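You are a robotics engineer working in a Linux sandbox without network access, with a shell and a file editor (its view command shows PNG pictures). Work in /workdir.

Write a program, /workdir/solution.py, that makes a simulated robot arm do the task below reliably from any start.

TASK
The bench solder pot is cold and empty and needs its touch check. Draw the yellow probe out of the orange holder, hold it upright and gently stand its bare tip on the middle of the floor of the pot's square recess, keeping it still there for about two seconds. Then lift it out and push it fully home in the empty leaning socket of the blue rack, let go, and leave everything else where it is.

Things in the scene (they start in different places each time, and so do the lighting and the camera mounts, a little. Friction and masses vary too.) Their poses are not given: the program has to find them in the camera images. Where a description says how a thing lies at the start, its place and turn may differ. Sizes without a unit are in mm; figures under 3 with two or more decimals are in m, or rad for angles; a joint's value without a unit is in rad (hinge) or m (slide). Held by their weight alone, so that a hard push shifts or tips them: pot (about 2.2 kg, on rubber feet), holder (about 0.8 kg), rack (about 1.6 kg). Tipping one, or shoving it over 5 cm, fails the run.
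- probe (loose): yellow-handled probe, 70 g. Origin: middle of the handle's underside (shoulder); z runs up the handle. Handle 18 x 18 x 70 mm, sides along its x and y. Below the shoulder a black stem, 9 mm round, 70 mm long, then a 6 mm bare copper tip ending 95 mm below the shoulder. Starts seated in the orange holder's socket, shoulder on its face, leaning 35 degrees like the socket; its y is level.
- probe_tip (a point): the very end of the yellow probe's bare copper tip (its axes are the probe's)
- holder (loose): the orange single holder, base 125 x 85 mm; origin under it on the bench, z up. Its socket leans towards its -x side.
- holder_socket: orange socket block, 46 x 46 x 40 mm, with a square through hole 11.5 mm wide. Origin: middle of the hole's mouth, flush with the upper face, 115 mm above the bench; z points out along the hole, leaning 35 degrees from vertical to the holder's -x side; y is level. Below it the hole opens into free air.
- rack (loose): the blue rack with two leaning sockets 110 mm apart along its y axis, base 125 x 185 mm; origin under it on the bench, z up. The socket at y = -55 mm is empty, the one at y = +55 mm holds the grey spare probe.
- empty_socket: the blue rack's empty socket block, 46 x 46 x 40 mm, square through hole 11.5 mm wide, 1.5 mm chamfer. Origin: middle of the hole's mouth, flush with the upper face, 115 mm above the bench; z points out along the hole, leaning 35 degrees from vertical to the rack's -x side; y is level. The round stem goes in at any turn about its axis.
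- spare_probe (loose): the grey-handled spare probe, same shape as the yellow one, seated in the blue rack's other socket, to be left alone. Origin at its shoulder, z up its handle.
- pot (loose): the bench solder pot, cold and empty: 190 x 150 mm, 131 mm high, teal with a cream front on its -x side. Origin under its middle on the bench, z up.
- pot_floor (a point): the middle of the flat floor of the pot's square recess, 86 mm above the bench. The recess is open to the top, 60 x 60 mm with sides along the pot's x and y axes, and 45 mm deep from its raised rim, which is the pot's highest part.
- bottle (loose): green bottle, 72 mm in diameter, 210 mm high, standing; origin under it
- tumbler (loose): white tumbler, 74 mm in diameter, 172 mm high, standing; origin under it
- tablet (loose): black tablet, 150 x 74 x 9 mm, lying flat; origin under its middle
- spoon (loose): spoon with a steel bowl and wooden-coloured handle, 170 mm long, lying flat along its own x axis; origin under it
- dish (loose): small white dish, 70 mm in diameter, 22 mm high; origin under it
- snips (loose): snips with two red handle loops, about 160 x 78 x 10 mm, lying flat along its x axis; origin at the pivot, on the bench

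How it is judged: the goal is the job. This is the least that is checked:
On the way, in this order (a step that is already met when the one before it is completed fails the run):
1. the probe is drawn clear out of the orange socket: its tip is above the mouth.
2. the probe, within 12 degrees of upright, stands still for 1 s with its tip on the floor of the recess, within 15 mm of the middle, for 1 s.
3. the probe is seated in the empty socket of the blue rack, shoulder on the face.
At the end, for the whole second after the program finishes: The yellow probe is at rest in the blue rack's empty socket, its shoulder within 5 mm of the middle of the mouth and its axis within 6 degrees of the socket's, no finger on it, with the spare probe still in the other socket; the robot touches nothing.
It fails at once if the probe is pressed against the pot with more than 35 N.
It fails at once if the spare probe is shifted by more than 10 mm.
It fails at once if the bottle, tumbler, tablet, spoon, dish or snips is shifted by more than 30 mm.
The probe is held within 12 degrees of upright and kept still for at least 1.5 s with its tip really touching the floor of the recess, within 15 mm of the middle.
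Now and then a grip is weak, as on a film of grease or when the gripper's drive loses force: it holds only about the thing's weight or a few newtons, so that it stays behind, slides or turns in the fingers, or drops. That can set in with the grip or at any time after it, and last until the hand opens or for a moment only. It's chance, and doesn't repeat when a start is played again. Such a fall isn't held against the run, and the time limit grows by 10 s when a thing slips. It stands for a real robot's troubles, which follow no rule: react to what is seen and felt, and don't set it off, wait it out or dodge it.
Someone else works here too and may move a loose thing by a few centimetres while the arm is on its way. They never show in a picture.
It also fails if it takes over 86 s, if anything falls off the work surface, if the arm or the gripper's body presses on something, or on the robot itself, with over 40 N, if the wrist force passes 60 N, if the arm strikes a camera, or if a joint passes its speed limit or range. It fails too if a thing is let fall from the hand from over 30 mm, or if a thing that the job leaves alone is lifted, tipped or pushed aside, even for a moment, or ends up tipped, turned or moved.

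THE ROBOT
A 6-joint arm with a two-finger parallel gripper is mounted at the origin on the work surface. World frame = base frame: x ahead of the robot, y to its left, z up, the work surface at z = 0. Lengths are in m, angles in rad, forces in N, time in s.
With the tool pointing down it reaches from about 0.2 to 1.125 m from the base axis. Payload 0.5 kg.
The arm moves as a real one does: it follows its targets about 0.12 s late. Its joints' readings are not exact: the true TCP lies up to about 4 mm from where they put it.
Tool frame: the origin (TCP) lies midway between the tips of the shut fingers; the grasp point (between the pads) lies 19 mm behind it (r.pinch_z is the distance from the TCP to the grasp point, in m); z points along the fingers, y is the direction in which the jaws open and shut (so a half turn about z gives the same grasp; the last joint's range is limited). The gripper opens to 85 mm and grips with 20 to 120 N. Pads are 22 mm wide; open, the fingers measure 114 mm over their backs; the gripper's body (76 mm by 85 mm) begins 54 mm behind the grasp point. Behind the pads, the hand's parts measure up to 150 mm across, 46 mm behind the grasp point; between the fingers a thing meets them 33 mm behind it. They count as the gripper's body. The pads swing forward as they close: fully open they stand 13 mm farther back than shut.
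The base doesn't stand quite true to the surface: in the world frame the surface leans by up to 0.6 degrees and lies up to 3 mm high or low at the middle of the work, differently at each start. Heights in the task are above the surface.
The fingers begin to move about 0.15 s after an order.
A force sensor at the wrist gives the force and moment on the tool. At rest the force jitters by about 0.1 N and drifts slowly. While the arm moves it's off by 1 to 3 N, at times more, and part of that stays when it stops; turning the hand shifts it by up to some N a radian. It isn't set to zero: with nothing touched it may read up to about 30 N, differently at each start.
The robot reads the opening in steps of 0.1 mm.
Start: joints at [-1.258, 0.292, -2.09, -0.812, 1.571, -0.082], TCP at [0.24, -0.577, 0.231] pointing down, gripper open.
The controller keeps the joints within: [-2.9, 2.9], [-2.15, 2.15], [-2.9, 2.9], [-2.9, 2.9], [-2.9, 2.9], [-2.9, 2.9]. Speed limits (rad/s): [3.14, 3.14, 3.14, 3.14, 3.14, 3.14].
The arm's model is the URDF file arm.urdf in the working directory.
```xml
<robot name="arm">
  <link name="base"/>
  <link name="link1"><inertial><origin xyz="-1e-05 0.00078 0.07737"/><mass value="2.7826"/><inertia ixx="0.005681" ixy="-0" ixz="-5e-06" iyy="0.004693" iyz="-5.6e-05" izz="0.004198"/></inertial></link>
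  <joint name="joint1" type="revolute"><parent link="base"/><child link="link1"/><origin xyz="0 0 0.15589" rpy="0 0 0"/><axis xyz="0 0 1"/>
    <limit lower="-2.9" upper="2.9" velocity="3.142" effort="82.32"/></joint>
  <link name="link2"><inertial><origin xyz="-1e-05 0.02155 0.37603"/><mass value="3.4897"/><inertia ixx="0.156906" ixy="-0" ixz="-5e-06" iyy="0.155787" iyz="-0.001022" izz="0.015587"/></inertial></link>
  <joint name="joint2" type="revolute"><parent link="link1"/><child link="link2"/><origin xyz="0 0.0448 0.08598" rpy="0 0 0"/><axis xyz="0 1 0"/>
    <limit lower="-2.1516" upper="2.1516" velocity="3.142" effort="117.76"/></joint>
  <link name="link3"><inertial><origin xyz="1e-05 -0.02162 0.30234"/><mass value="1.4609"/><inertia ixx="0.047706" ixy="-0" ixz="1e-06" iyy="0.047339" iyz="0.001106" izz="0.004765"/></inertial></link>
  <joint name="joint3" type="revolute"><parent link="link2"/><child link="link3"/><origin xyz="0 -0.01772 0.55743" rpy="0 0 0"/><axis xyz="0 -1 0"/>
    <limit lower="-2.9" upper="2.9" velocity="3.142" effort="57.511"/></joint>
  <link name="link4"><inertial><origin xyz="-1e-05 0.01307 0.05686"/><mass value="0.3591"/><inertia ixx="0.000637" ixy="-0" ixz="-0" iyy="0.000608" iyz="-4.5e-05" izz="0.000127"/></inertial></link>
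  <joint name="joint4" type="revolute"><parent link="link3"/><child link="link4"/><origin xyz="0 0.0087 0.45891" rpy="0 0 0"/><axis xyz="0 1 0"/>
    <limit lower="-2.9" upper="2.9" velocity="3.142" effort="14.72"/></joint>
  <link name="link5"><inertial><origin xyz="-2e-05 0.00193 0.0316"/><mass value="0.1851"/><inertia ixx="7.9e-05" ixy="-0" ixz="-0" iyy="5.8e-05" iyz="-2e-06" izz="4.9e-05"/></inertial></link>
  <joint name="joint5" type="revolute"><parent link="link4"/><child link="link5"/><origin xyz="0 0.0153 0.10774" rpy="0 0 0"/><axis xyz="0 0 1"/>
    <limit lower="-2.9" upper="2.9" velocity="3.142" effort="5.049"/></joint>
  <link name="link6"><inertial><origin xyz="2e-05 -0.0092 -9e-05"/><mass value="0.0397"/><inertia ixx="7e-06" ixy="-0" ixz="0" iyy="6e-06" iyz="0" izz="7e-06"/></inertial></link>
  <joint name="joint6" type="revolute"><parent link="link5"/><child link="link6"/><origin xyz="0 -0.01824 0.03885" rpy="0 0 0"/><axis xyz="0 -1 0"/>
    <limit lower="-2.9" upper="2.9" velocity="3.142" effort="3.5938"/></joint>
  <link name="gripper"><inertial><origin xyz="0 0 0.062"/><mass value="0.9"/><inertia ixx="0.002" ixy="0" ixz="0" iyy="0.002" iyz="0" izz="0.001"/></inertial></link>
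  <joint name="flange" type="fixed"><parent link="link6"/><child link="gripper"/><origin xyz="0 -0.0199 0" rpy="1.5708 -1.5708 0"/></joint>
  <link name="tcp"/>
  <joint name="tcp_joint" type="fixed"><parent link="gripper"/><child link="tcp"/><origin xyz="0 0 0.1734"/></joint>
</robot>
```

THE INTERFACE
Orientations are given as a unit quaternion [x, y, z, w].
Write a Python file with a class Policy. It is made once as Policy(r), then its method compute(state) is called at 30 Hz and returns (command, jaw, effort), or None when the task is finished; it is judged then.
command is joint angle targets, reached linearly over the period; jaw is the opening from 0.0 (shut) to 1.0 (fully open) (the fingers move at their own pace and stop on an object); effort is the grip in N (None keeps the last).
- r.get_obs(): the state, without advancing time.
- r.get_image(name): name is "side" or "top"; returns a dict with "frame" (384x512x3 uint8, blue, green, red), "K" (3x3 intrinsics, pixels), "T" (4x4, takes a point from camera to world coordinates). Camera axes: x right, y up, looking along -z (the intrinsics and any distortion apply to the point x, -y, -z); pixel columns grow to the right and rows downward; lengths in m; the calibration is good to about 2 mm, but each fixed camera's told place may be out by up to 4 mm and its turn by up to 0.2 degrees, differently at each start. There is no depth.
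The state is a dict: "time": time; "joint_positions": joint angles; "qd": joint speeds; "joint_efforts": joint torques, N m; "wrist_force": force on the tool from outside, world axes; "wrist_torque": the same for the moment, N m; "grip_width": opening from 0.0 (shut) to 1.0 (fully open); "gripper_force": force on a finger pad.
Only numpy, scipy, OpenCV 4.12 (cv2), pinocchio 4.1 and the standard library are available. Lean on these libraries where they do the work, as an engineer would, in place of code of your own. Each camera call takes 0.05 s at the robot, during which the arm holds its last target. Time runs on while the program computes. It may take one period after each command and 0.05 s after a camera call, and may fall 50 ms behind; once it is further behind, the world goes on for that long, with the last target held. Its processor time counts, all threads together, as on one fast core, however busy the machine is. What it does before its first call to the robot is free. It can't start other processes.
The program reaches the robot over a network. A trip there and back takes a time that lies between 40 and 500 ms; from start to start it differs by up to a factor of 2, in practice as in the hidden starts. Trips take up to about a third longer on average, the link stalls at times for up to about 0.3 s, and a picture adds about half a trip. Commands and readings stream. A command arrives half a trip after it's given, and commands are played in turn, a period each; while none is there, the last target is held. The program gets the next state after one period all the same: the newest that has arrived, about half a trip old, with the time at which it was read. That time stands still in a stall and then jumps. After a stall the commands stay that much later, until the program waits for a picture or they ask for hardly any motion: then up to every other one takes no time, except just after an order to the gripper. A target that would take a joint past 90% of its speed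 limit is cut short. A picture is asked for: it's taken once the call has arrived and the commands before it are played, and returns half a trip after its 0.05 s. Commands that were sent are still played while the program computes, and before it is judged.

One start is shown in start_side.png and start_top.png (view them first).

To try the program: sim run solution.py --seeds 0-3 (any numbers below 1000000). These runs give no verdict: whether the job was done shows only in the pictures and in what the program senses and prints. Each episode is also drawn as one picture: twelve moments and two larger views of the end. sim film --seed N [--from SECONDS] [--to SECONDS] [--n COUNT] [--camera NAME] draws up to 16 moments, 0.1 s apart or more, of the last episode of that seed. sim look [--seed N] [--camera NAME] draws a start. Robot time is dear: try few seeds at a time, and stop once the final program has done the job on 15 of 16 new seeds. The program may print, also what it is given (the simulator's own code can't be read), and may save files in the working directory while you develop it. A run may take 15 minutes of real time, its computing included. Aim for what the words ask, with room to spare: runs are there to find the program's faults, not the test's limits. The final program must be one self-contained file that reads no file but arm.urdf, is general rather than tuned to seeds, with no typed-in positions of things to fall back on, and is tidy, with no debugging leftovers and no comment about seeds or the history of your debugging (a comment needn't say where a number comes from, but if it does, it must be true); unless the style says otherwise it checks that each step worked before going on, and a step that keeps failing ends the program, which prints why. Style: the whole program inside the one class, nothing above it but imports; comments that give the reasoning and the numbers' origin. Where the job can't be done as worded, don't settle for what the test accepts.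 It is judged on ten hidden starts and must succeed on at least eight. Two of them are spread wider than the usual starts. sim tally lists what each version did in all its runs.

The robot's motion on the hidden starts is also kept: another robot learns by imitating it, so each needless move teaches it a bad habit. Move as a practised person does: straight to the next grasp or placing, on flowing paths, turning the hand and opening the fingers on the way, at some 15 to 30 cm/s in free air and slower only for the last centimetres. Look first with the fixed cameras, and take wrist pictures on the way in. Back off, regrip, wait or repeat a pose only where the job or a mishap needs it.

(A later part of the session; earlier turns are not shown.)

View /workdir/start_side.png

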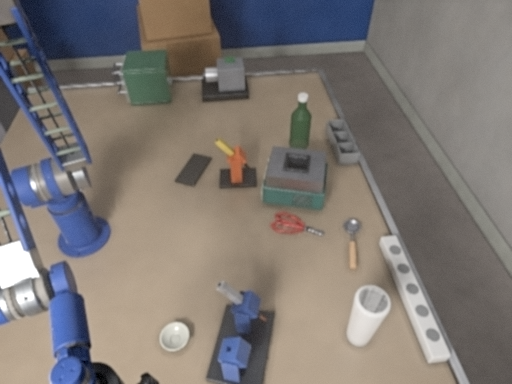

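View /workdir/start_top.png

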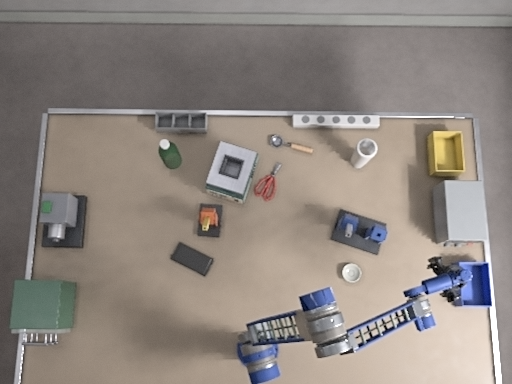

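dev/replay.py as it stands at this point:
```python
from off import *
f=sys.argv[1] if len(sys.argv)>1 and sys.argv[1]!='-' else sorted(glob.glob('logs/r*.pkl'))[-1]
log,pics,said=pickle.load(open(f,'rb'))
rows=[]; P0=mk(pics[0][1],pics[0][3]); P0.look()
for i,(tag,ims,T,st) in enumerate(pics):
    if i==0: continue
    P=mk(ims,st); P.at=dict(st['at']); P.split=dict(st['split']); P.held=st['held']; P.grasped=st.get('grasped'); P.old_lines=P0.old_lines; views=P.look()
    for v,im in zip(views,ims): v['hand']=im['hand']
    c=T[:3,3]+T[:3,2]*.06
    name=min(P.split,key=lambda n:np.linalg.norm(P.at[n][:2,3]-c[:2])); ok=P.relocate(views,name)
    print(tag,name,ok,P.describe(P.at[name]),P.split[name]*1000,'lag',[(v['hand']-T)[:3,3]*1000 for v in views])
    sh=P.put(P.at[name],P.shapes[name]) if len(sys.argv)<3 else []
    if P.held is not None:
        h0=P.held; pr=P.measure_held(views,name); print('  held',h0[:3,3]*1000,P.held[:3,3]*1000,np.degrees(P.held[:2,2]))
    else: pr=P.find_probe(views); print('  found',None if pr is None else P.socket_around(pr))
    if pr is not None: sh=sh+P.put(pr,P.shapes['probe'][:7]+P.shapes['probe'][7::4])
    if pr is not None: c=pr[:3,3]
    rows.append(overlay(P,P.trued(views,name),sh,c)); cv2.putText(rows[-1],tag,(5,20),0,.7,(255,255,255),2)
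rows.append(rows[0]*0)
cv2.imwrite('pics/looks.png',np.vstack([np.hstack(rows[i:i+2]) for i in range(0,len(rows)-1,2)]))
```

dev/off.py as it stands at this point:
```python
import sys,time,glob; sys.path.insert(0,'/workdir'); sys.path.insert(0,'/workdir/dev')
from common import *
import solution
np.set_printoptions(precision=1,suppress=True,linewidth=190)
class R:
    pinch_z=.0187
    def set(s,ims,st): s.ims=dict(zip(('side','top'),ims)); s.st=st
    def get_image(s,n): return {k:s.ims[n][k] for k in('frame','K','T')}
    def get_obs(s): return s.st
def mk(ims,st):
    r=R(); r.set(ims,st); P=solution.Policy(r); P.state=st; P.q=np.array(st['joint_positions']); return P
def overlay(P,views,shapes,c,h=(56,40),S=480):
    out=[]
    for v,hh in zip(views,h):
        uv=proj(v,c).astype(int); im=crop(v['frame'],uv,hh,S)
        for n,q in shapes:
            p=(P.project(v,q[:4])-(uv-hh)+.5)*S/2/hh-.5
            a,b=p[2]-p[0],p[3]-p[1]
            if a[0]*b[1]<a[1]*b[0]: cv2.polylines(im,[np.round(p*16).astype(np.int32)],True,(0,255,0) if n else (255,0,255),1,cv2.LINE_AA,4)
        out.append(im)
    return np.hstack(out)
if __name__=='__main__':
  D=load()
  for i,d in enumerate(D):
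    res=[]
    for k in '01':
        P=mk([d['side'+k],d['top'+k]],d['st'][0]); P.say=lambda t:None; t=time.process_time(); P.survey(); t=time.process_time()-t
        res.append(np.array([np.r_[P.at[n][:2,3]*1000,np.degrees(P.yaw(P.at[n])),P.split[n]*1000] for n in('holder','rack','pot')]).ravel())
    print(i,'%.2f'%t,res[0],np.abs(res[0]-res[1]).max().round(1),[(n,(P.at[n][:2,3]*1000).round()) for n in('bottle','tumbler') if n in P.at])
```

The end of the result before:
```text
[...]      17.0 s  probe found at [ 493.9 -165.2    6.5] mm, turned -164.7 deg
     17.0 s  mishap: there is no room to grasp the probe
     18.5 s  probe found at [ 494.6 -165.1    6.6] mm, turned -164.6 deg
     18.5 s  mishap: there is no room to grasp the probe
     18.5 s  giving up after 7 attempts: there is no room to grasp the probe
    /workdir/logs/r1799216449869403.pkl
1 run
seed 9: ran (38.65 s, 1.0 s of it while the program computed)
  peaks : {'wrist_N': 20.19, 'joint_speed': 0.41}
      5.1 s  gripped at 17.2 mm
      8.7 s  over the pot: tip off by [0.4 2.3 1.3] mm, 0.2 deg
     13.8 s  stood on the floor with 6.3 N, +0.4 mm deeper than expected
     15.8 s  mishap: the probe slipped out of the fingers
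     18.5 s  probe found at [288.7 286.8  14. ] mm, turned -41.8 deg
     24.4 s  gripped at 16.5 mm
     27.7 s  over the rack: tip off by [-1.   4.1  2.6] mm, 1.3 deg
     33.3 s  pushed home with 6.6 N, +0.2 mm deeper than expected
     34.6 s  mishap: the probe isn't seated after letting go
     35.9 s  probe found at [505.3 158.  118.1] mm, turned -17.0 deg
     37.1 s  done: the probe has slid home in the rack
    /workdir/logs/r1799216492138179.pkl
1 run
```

```bash
cd /workdir; cp $(ls -t pics/film_*_8.png | head -1) pics/f.png; cp $(ls -t pics/film_*_9.png | head -1) pics/f2.png; python dev/replay.py - x | tail -12; python dev/plot.py - 19 37
```

View /workdir/pics/f.png

View /workdir/pics/f2.png

View /workdir/pics/looks.png

View /workdir/pics/plot.png

```text
11.9 pot True [618.4 -14.4   0. ] mm, turned 9.6 deg [-8.1 -1.4] lag [array([ 0.9, -0.2,  1.3]), array([ 0.9, -0.2,  1.3])]
  held [ 1.1 -2.5 26. ] [-0.9 -0.9 26.4] [-1.  -0.1]
16.5 rack True [536.7 206.3   0. ] mm, turned -17.2 deg [-10.1  -1.3] lag [array([ 0.1, -0. ,  0.1]), array([-0. ,  0.1, -0. ])]
  found (None, None)
18.5 rack True [536.8 206.3   0. ] mm, turned -17.2 deg [-10.1  -1.2] lag [array([-0.4,  0.7,  0.8]), array([0.1, 0.2, 0.5])]
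  found (None, None)
27.7 rack True [536.5 206.4   0. ] mm, turned -17.2 deg [-9.9 -1.3] lag [array([1.1, 0.4, 3.1]), array([0.2, 0.1, 1.1])]
  held [-21.2   0.   25.1] [-20.5   2.3  23.2] [39.5 -0.2]
34.6 rack True [536.7 205.9   0. ] mm, turned -17.0 deg [-9.2 -1.5] lag [array([ 0.4, -0.2, -0.7]), array([ 0.2, -0.2, -0.4])]
  found ('rack', np.float64(0.0051049237498096145))
35.9 rack True [536.5 205.7   0. ] mm, turned -17.0 deg [-8.8 -1.6] lag [array([ 0. , -0.1,  0. ]), array([ 0. , -0.1,  0. ])]
  found ('rack', np.float64(0.00437109266539179))
```

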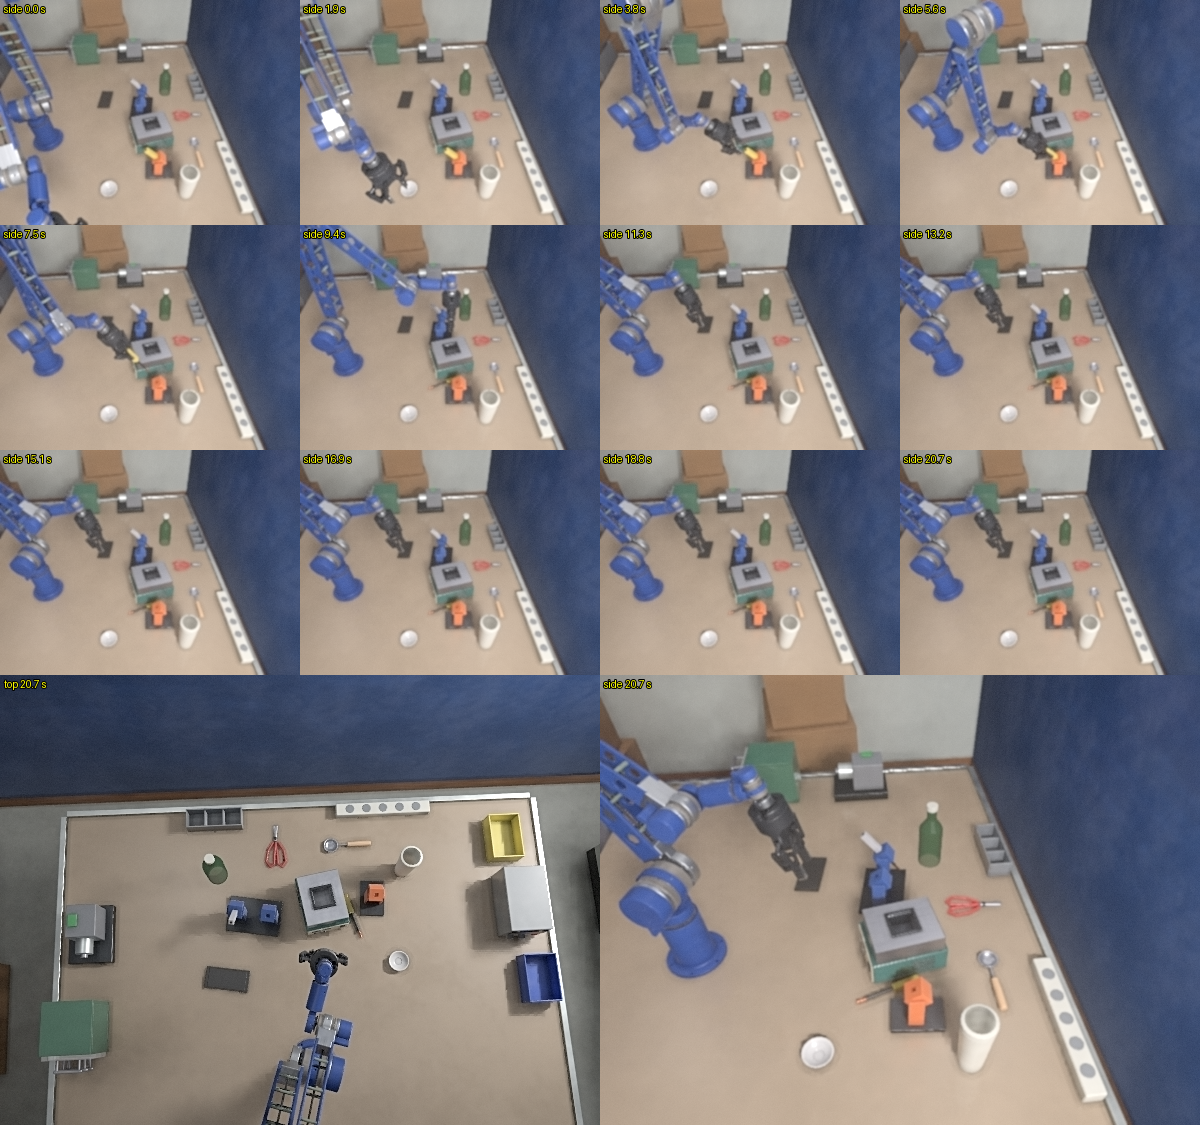

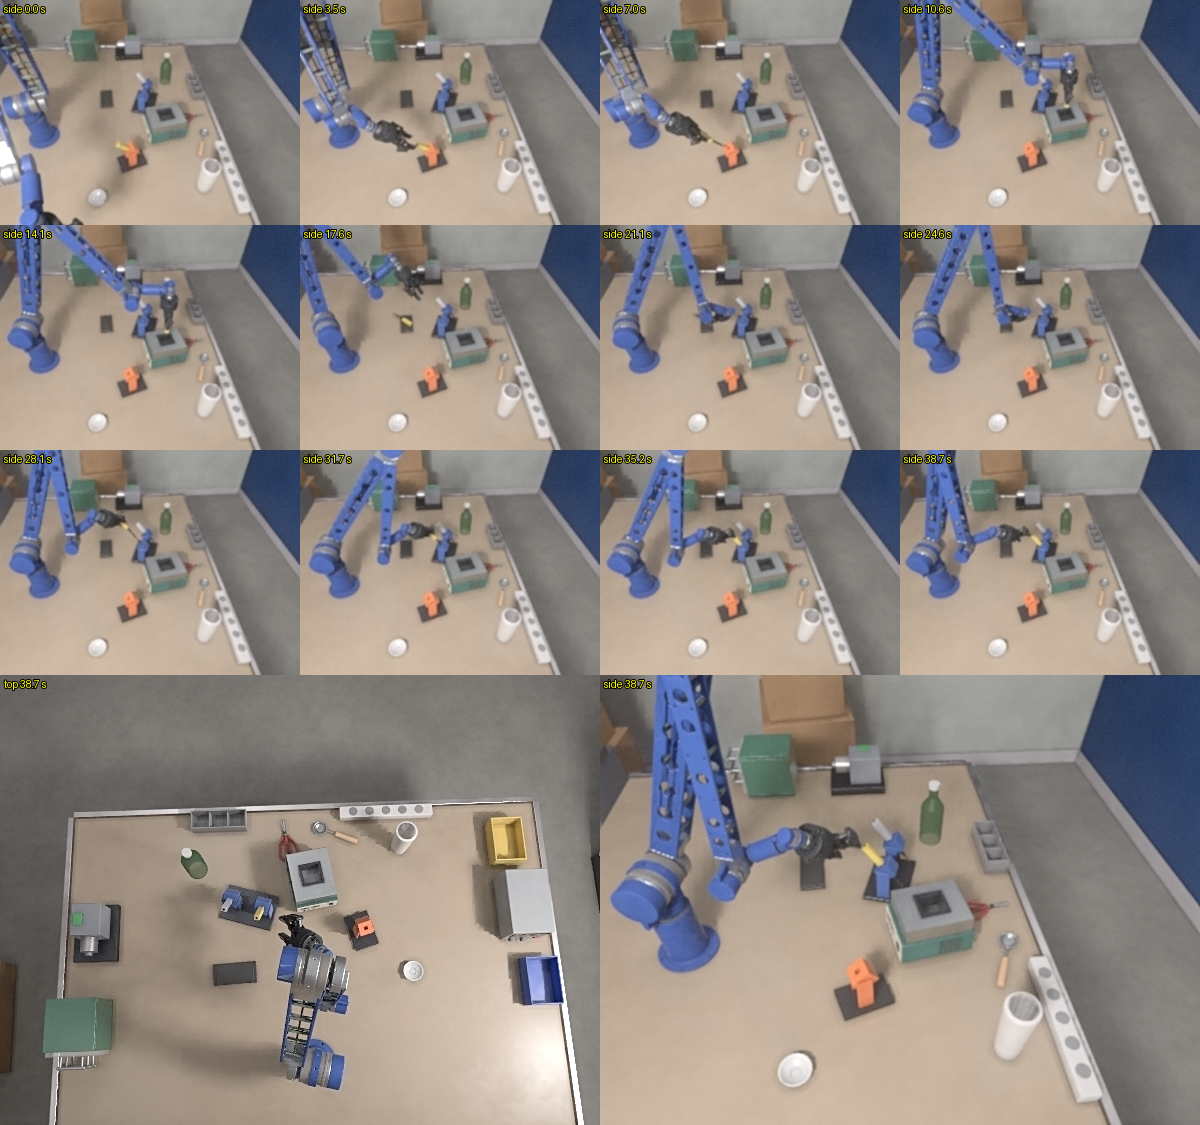

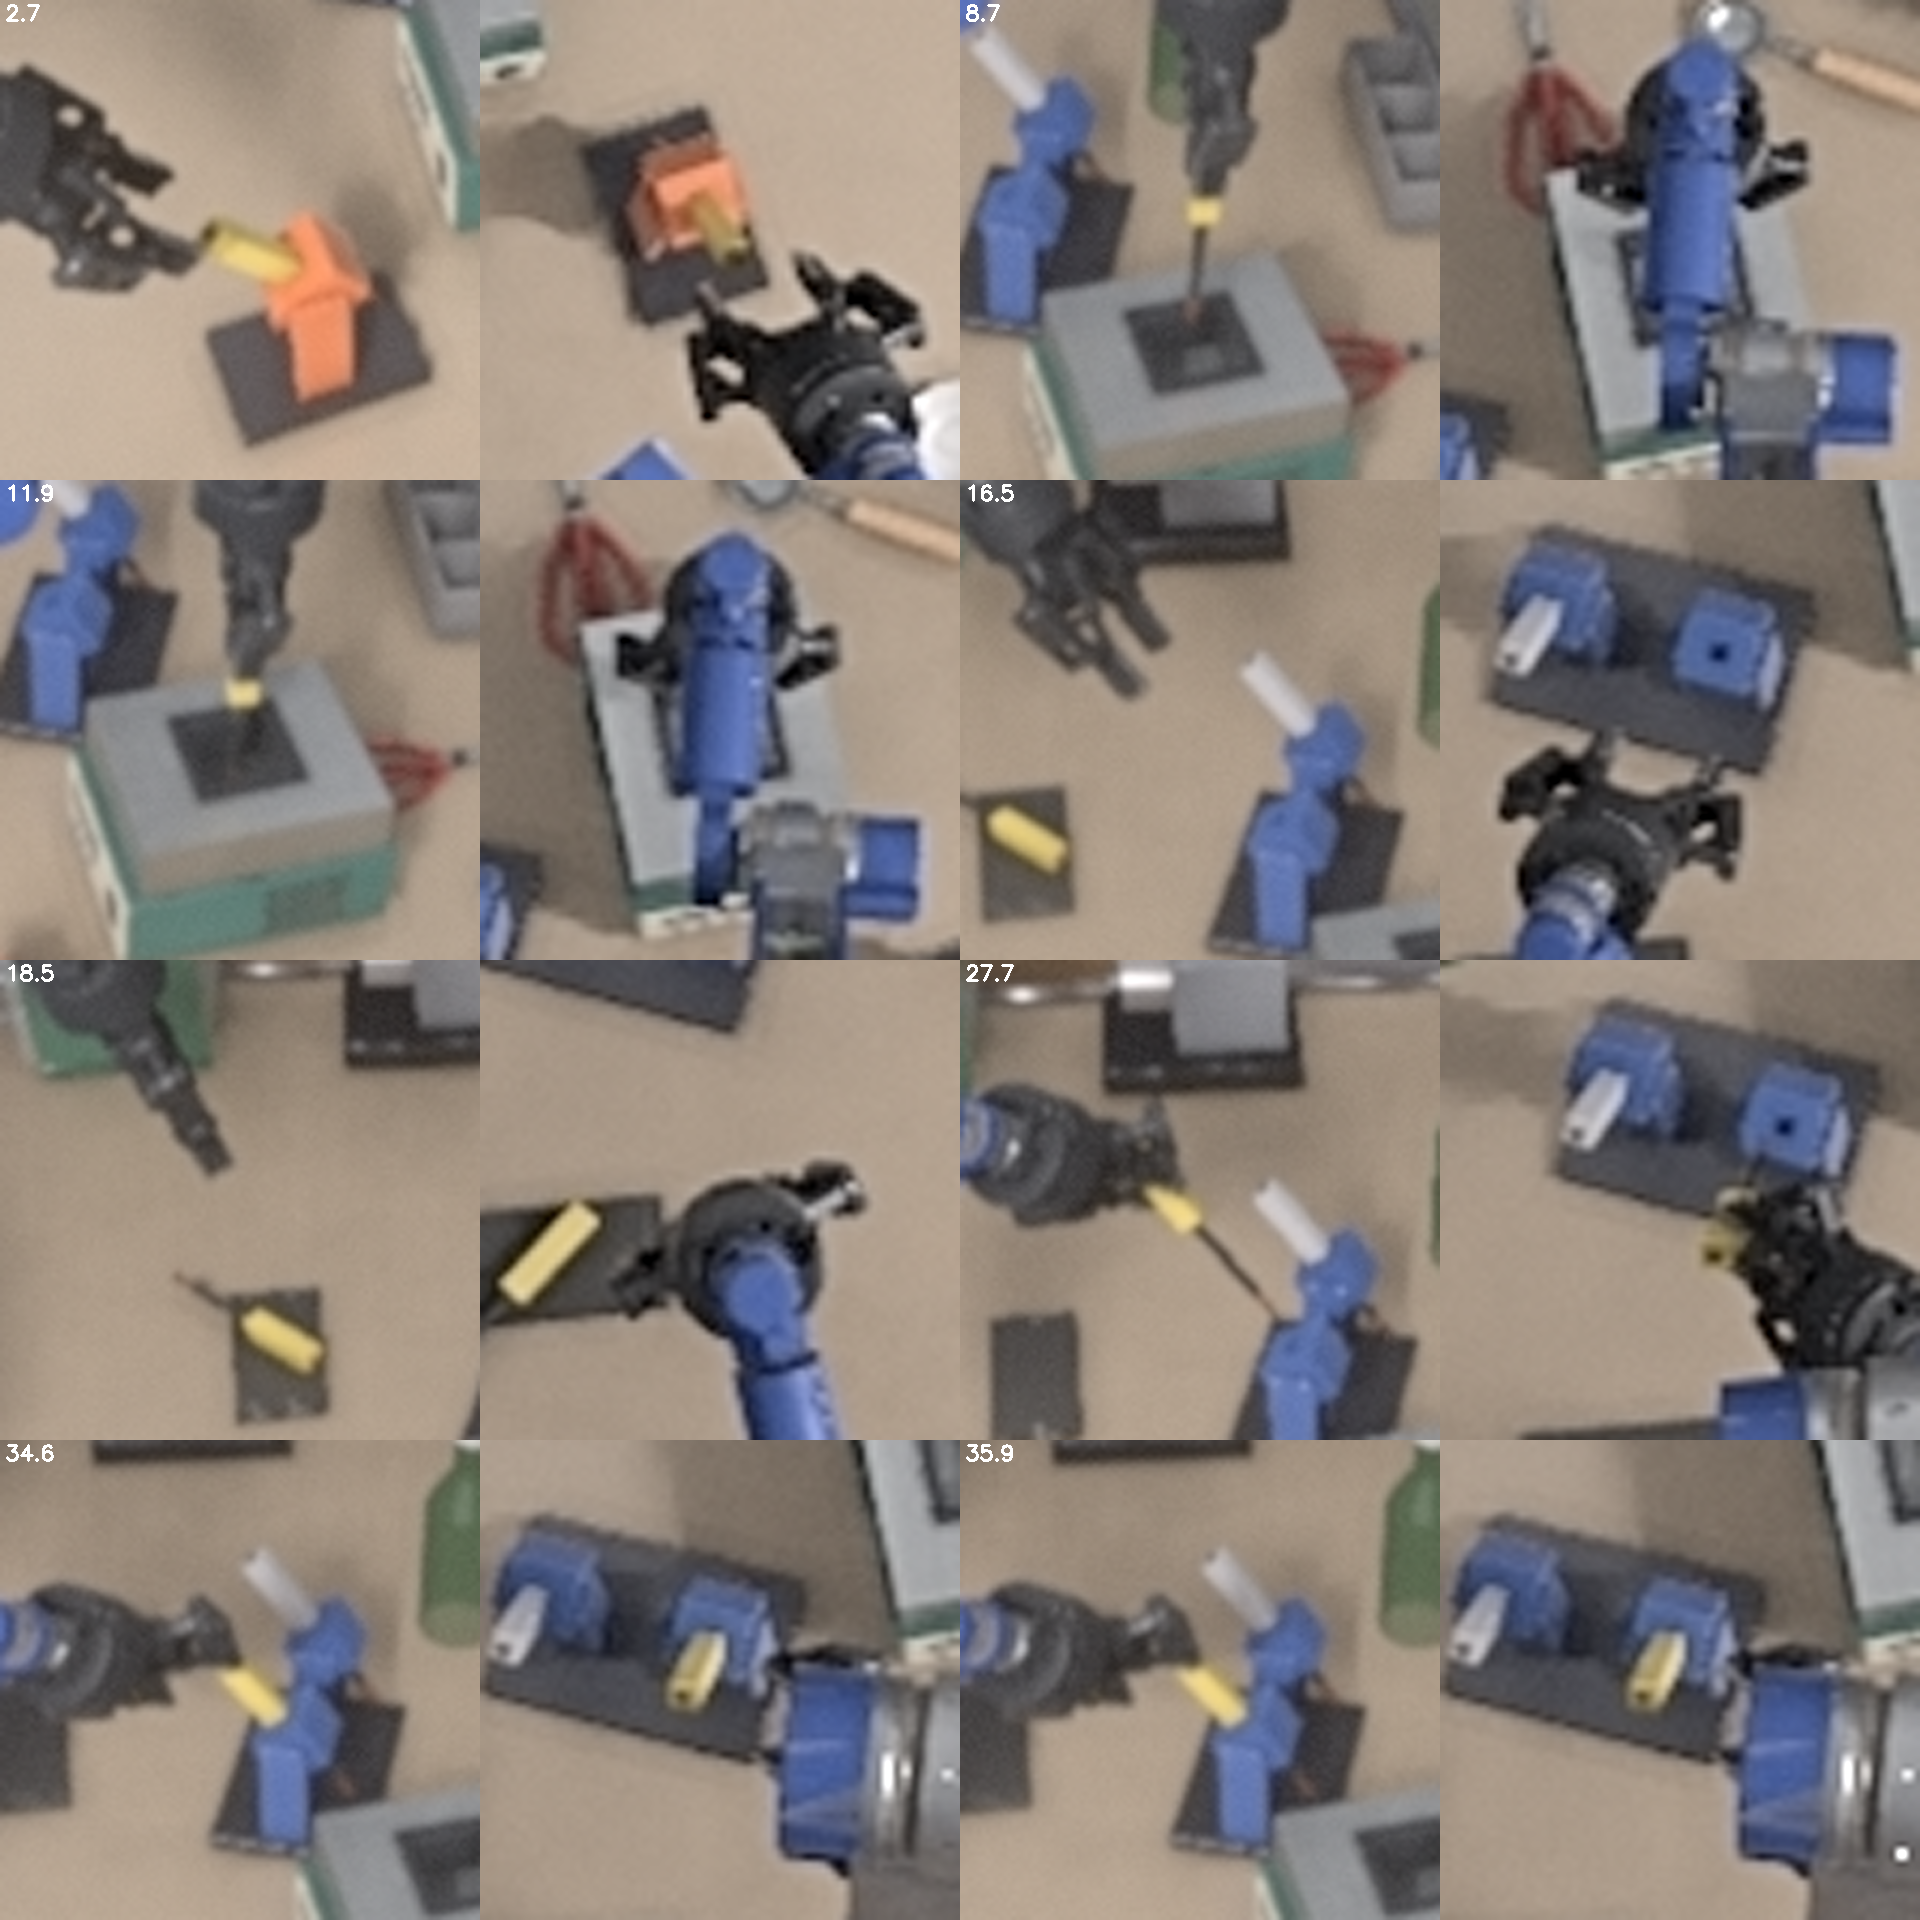

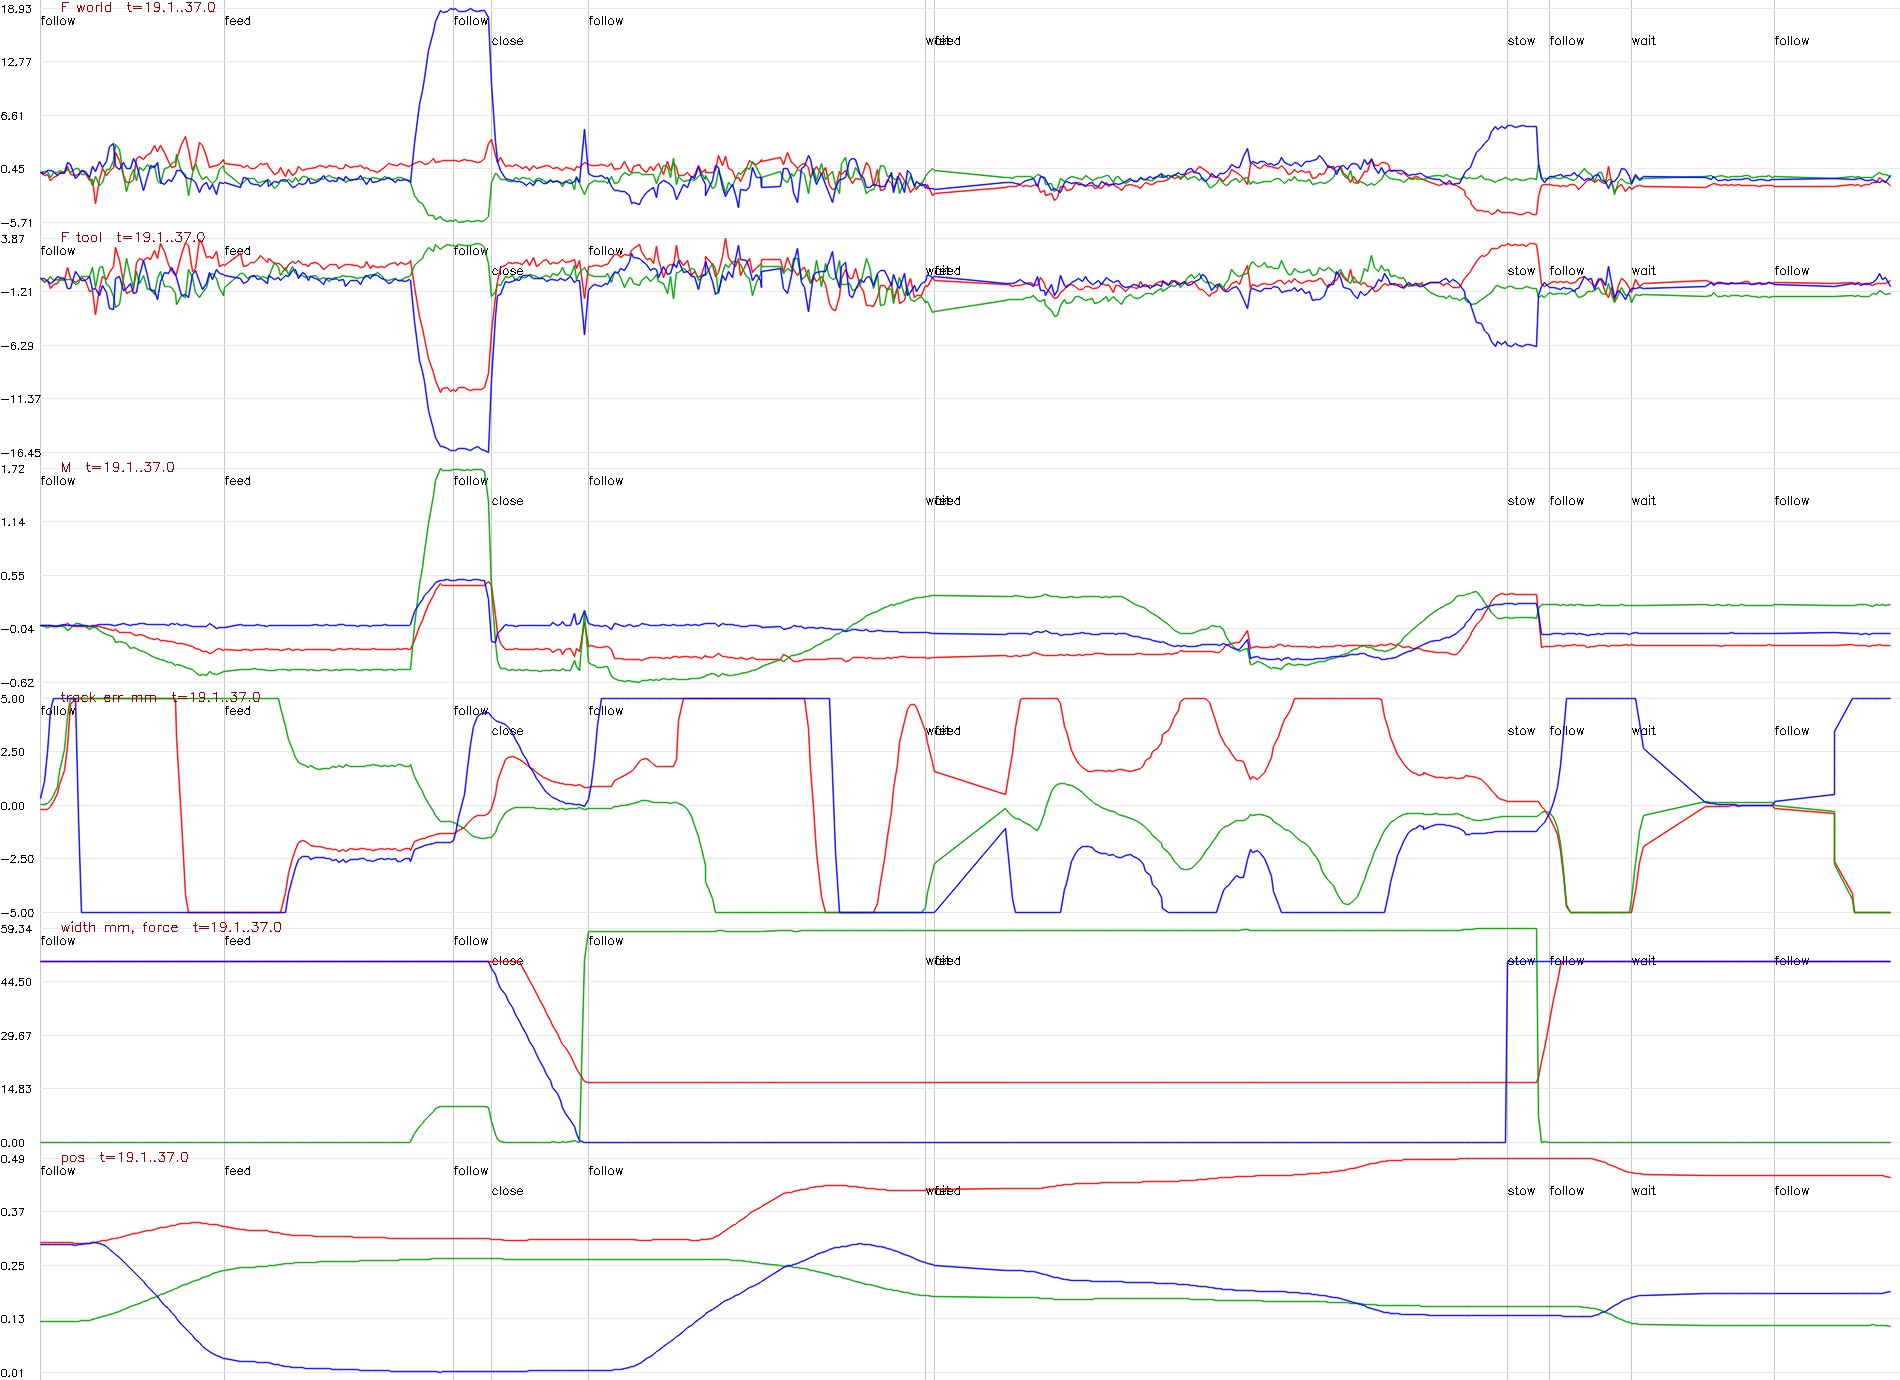

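```bash
cd /workdir; cat > /tmp/s.py <<'E'
import sys; sys.path.insert(0,'dev')
from off import *
for d in load():
    P=mk([d['side0'],d['top0']],d['st'][0]); P.say=lambda t:0; P.survey(); V=P.trued(P.look(),'holder'); home=P.seated('holder'); o=[]
    for z0 in (0,.003,.006):
        o.append(P.fit(V,P.shapes['handle'],P.beside_loose_probe(V),lambda p,k:home@P.pose(p),(0,0,z0),(.0015,)*3,(.003,.003,.01))*1000)
    print(*o,P.socket_around(P.find_probe(P.look()))[1]*1000)
E
python /tmp/s.py
```

```text
[-0.1 -0.  -0.3] [ 0. -0.  0.] [ 0.2 -0.1  0.3] 0.46934670106726917
[ 1.3 -1.   4.8] [ 1.1 -0.9  4.7] [ 1.3 -1.   4.9] 5.2169401269509805
[-0.   0.1  6. ] [ 0. -0.  6.] [ 0. -0.  6.] 6.40430322644199
[ 1.8 -0.2  2.9] [ 1.5 -0.3  2.7] [ 1.8 -0.4  3.3] 3.3842320001211403
[-0.3 -1.3  4.1] [-0.1 -1.4  4.1] [-1.3 -0.6  3.8] 4.596524373891839
[-0.1 -0.4  3.8] [ 0.1 -0.5  4.3] [-0.  -0.4  3.9] 4.301727797325045
[0.6 0.  3.9] [0.7 0.  4.2] [0.7 0.  4.2] 4.644273226948547
[ 0.1 -0.3  5.2] [ 0.1 -0.3  5.6] [ 0.  -0.4  5.5] 6.0069758859196964
[-0.4  0.6  0.1] [-0.2  0.2  0.1] [-0.3  0.5  0.2] 0.5650049994544437
[-0.1  0.5 -0.8] [-0.2  0.6 -0.8] [-0.2  0.6 -0.8] 0.4595479327794971
[-0.2  0.4  4.2] [-0.2  0.4  4.2] [-0.1  0.3  4.5] 4.651544378380848
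[-2.9  2.3 -0.6] [-2.9  2.3 -0.7] [-2.8  2.2 -0.5] 0.4595479327795249
[-1.3  0.6 -0.2] [-1.2  0.6 -0.2] [ 0.7 -0.3  7.6] 8.039750021523837
[-0.5  0.7 -1.2] [-0.5  0.7 -1.3] [-0.5  0.7 -1.2] 0.4595479327794971
```

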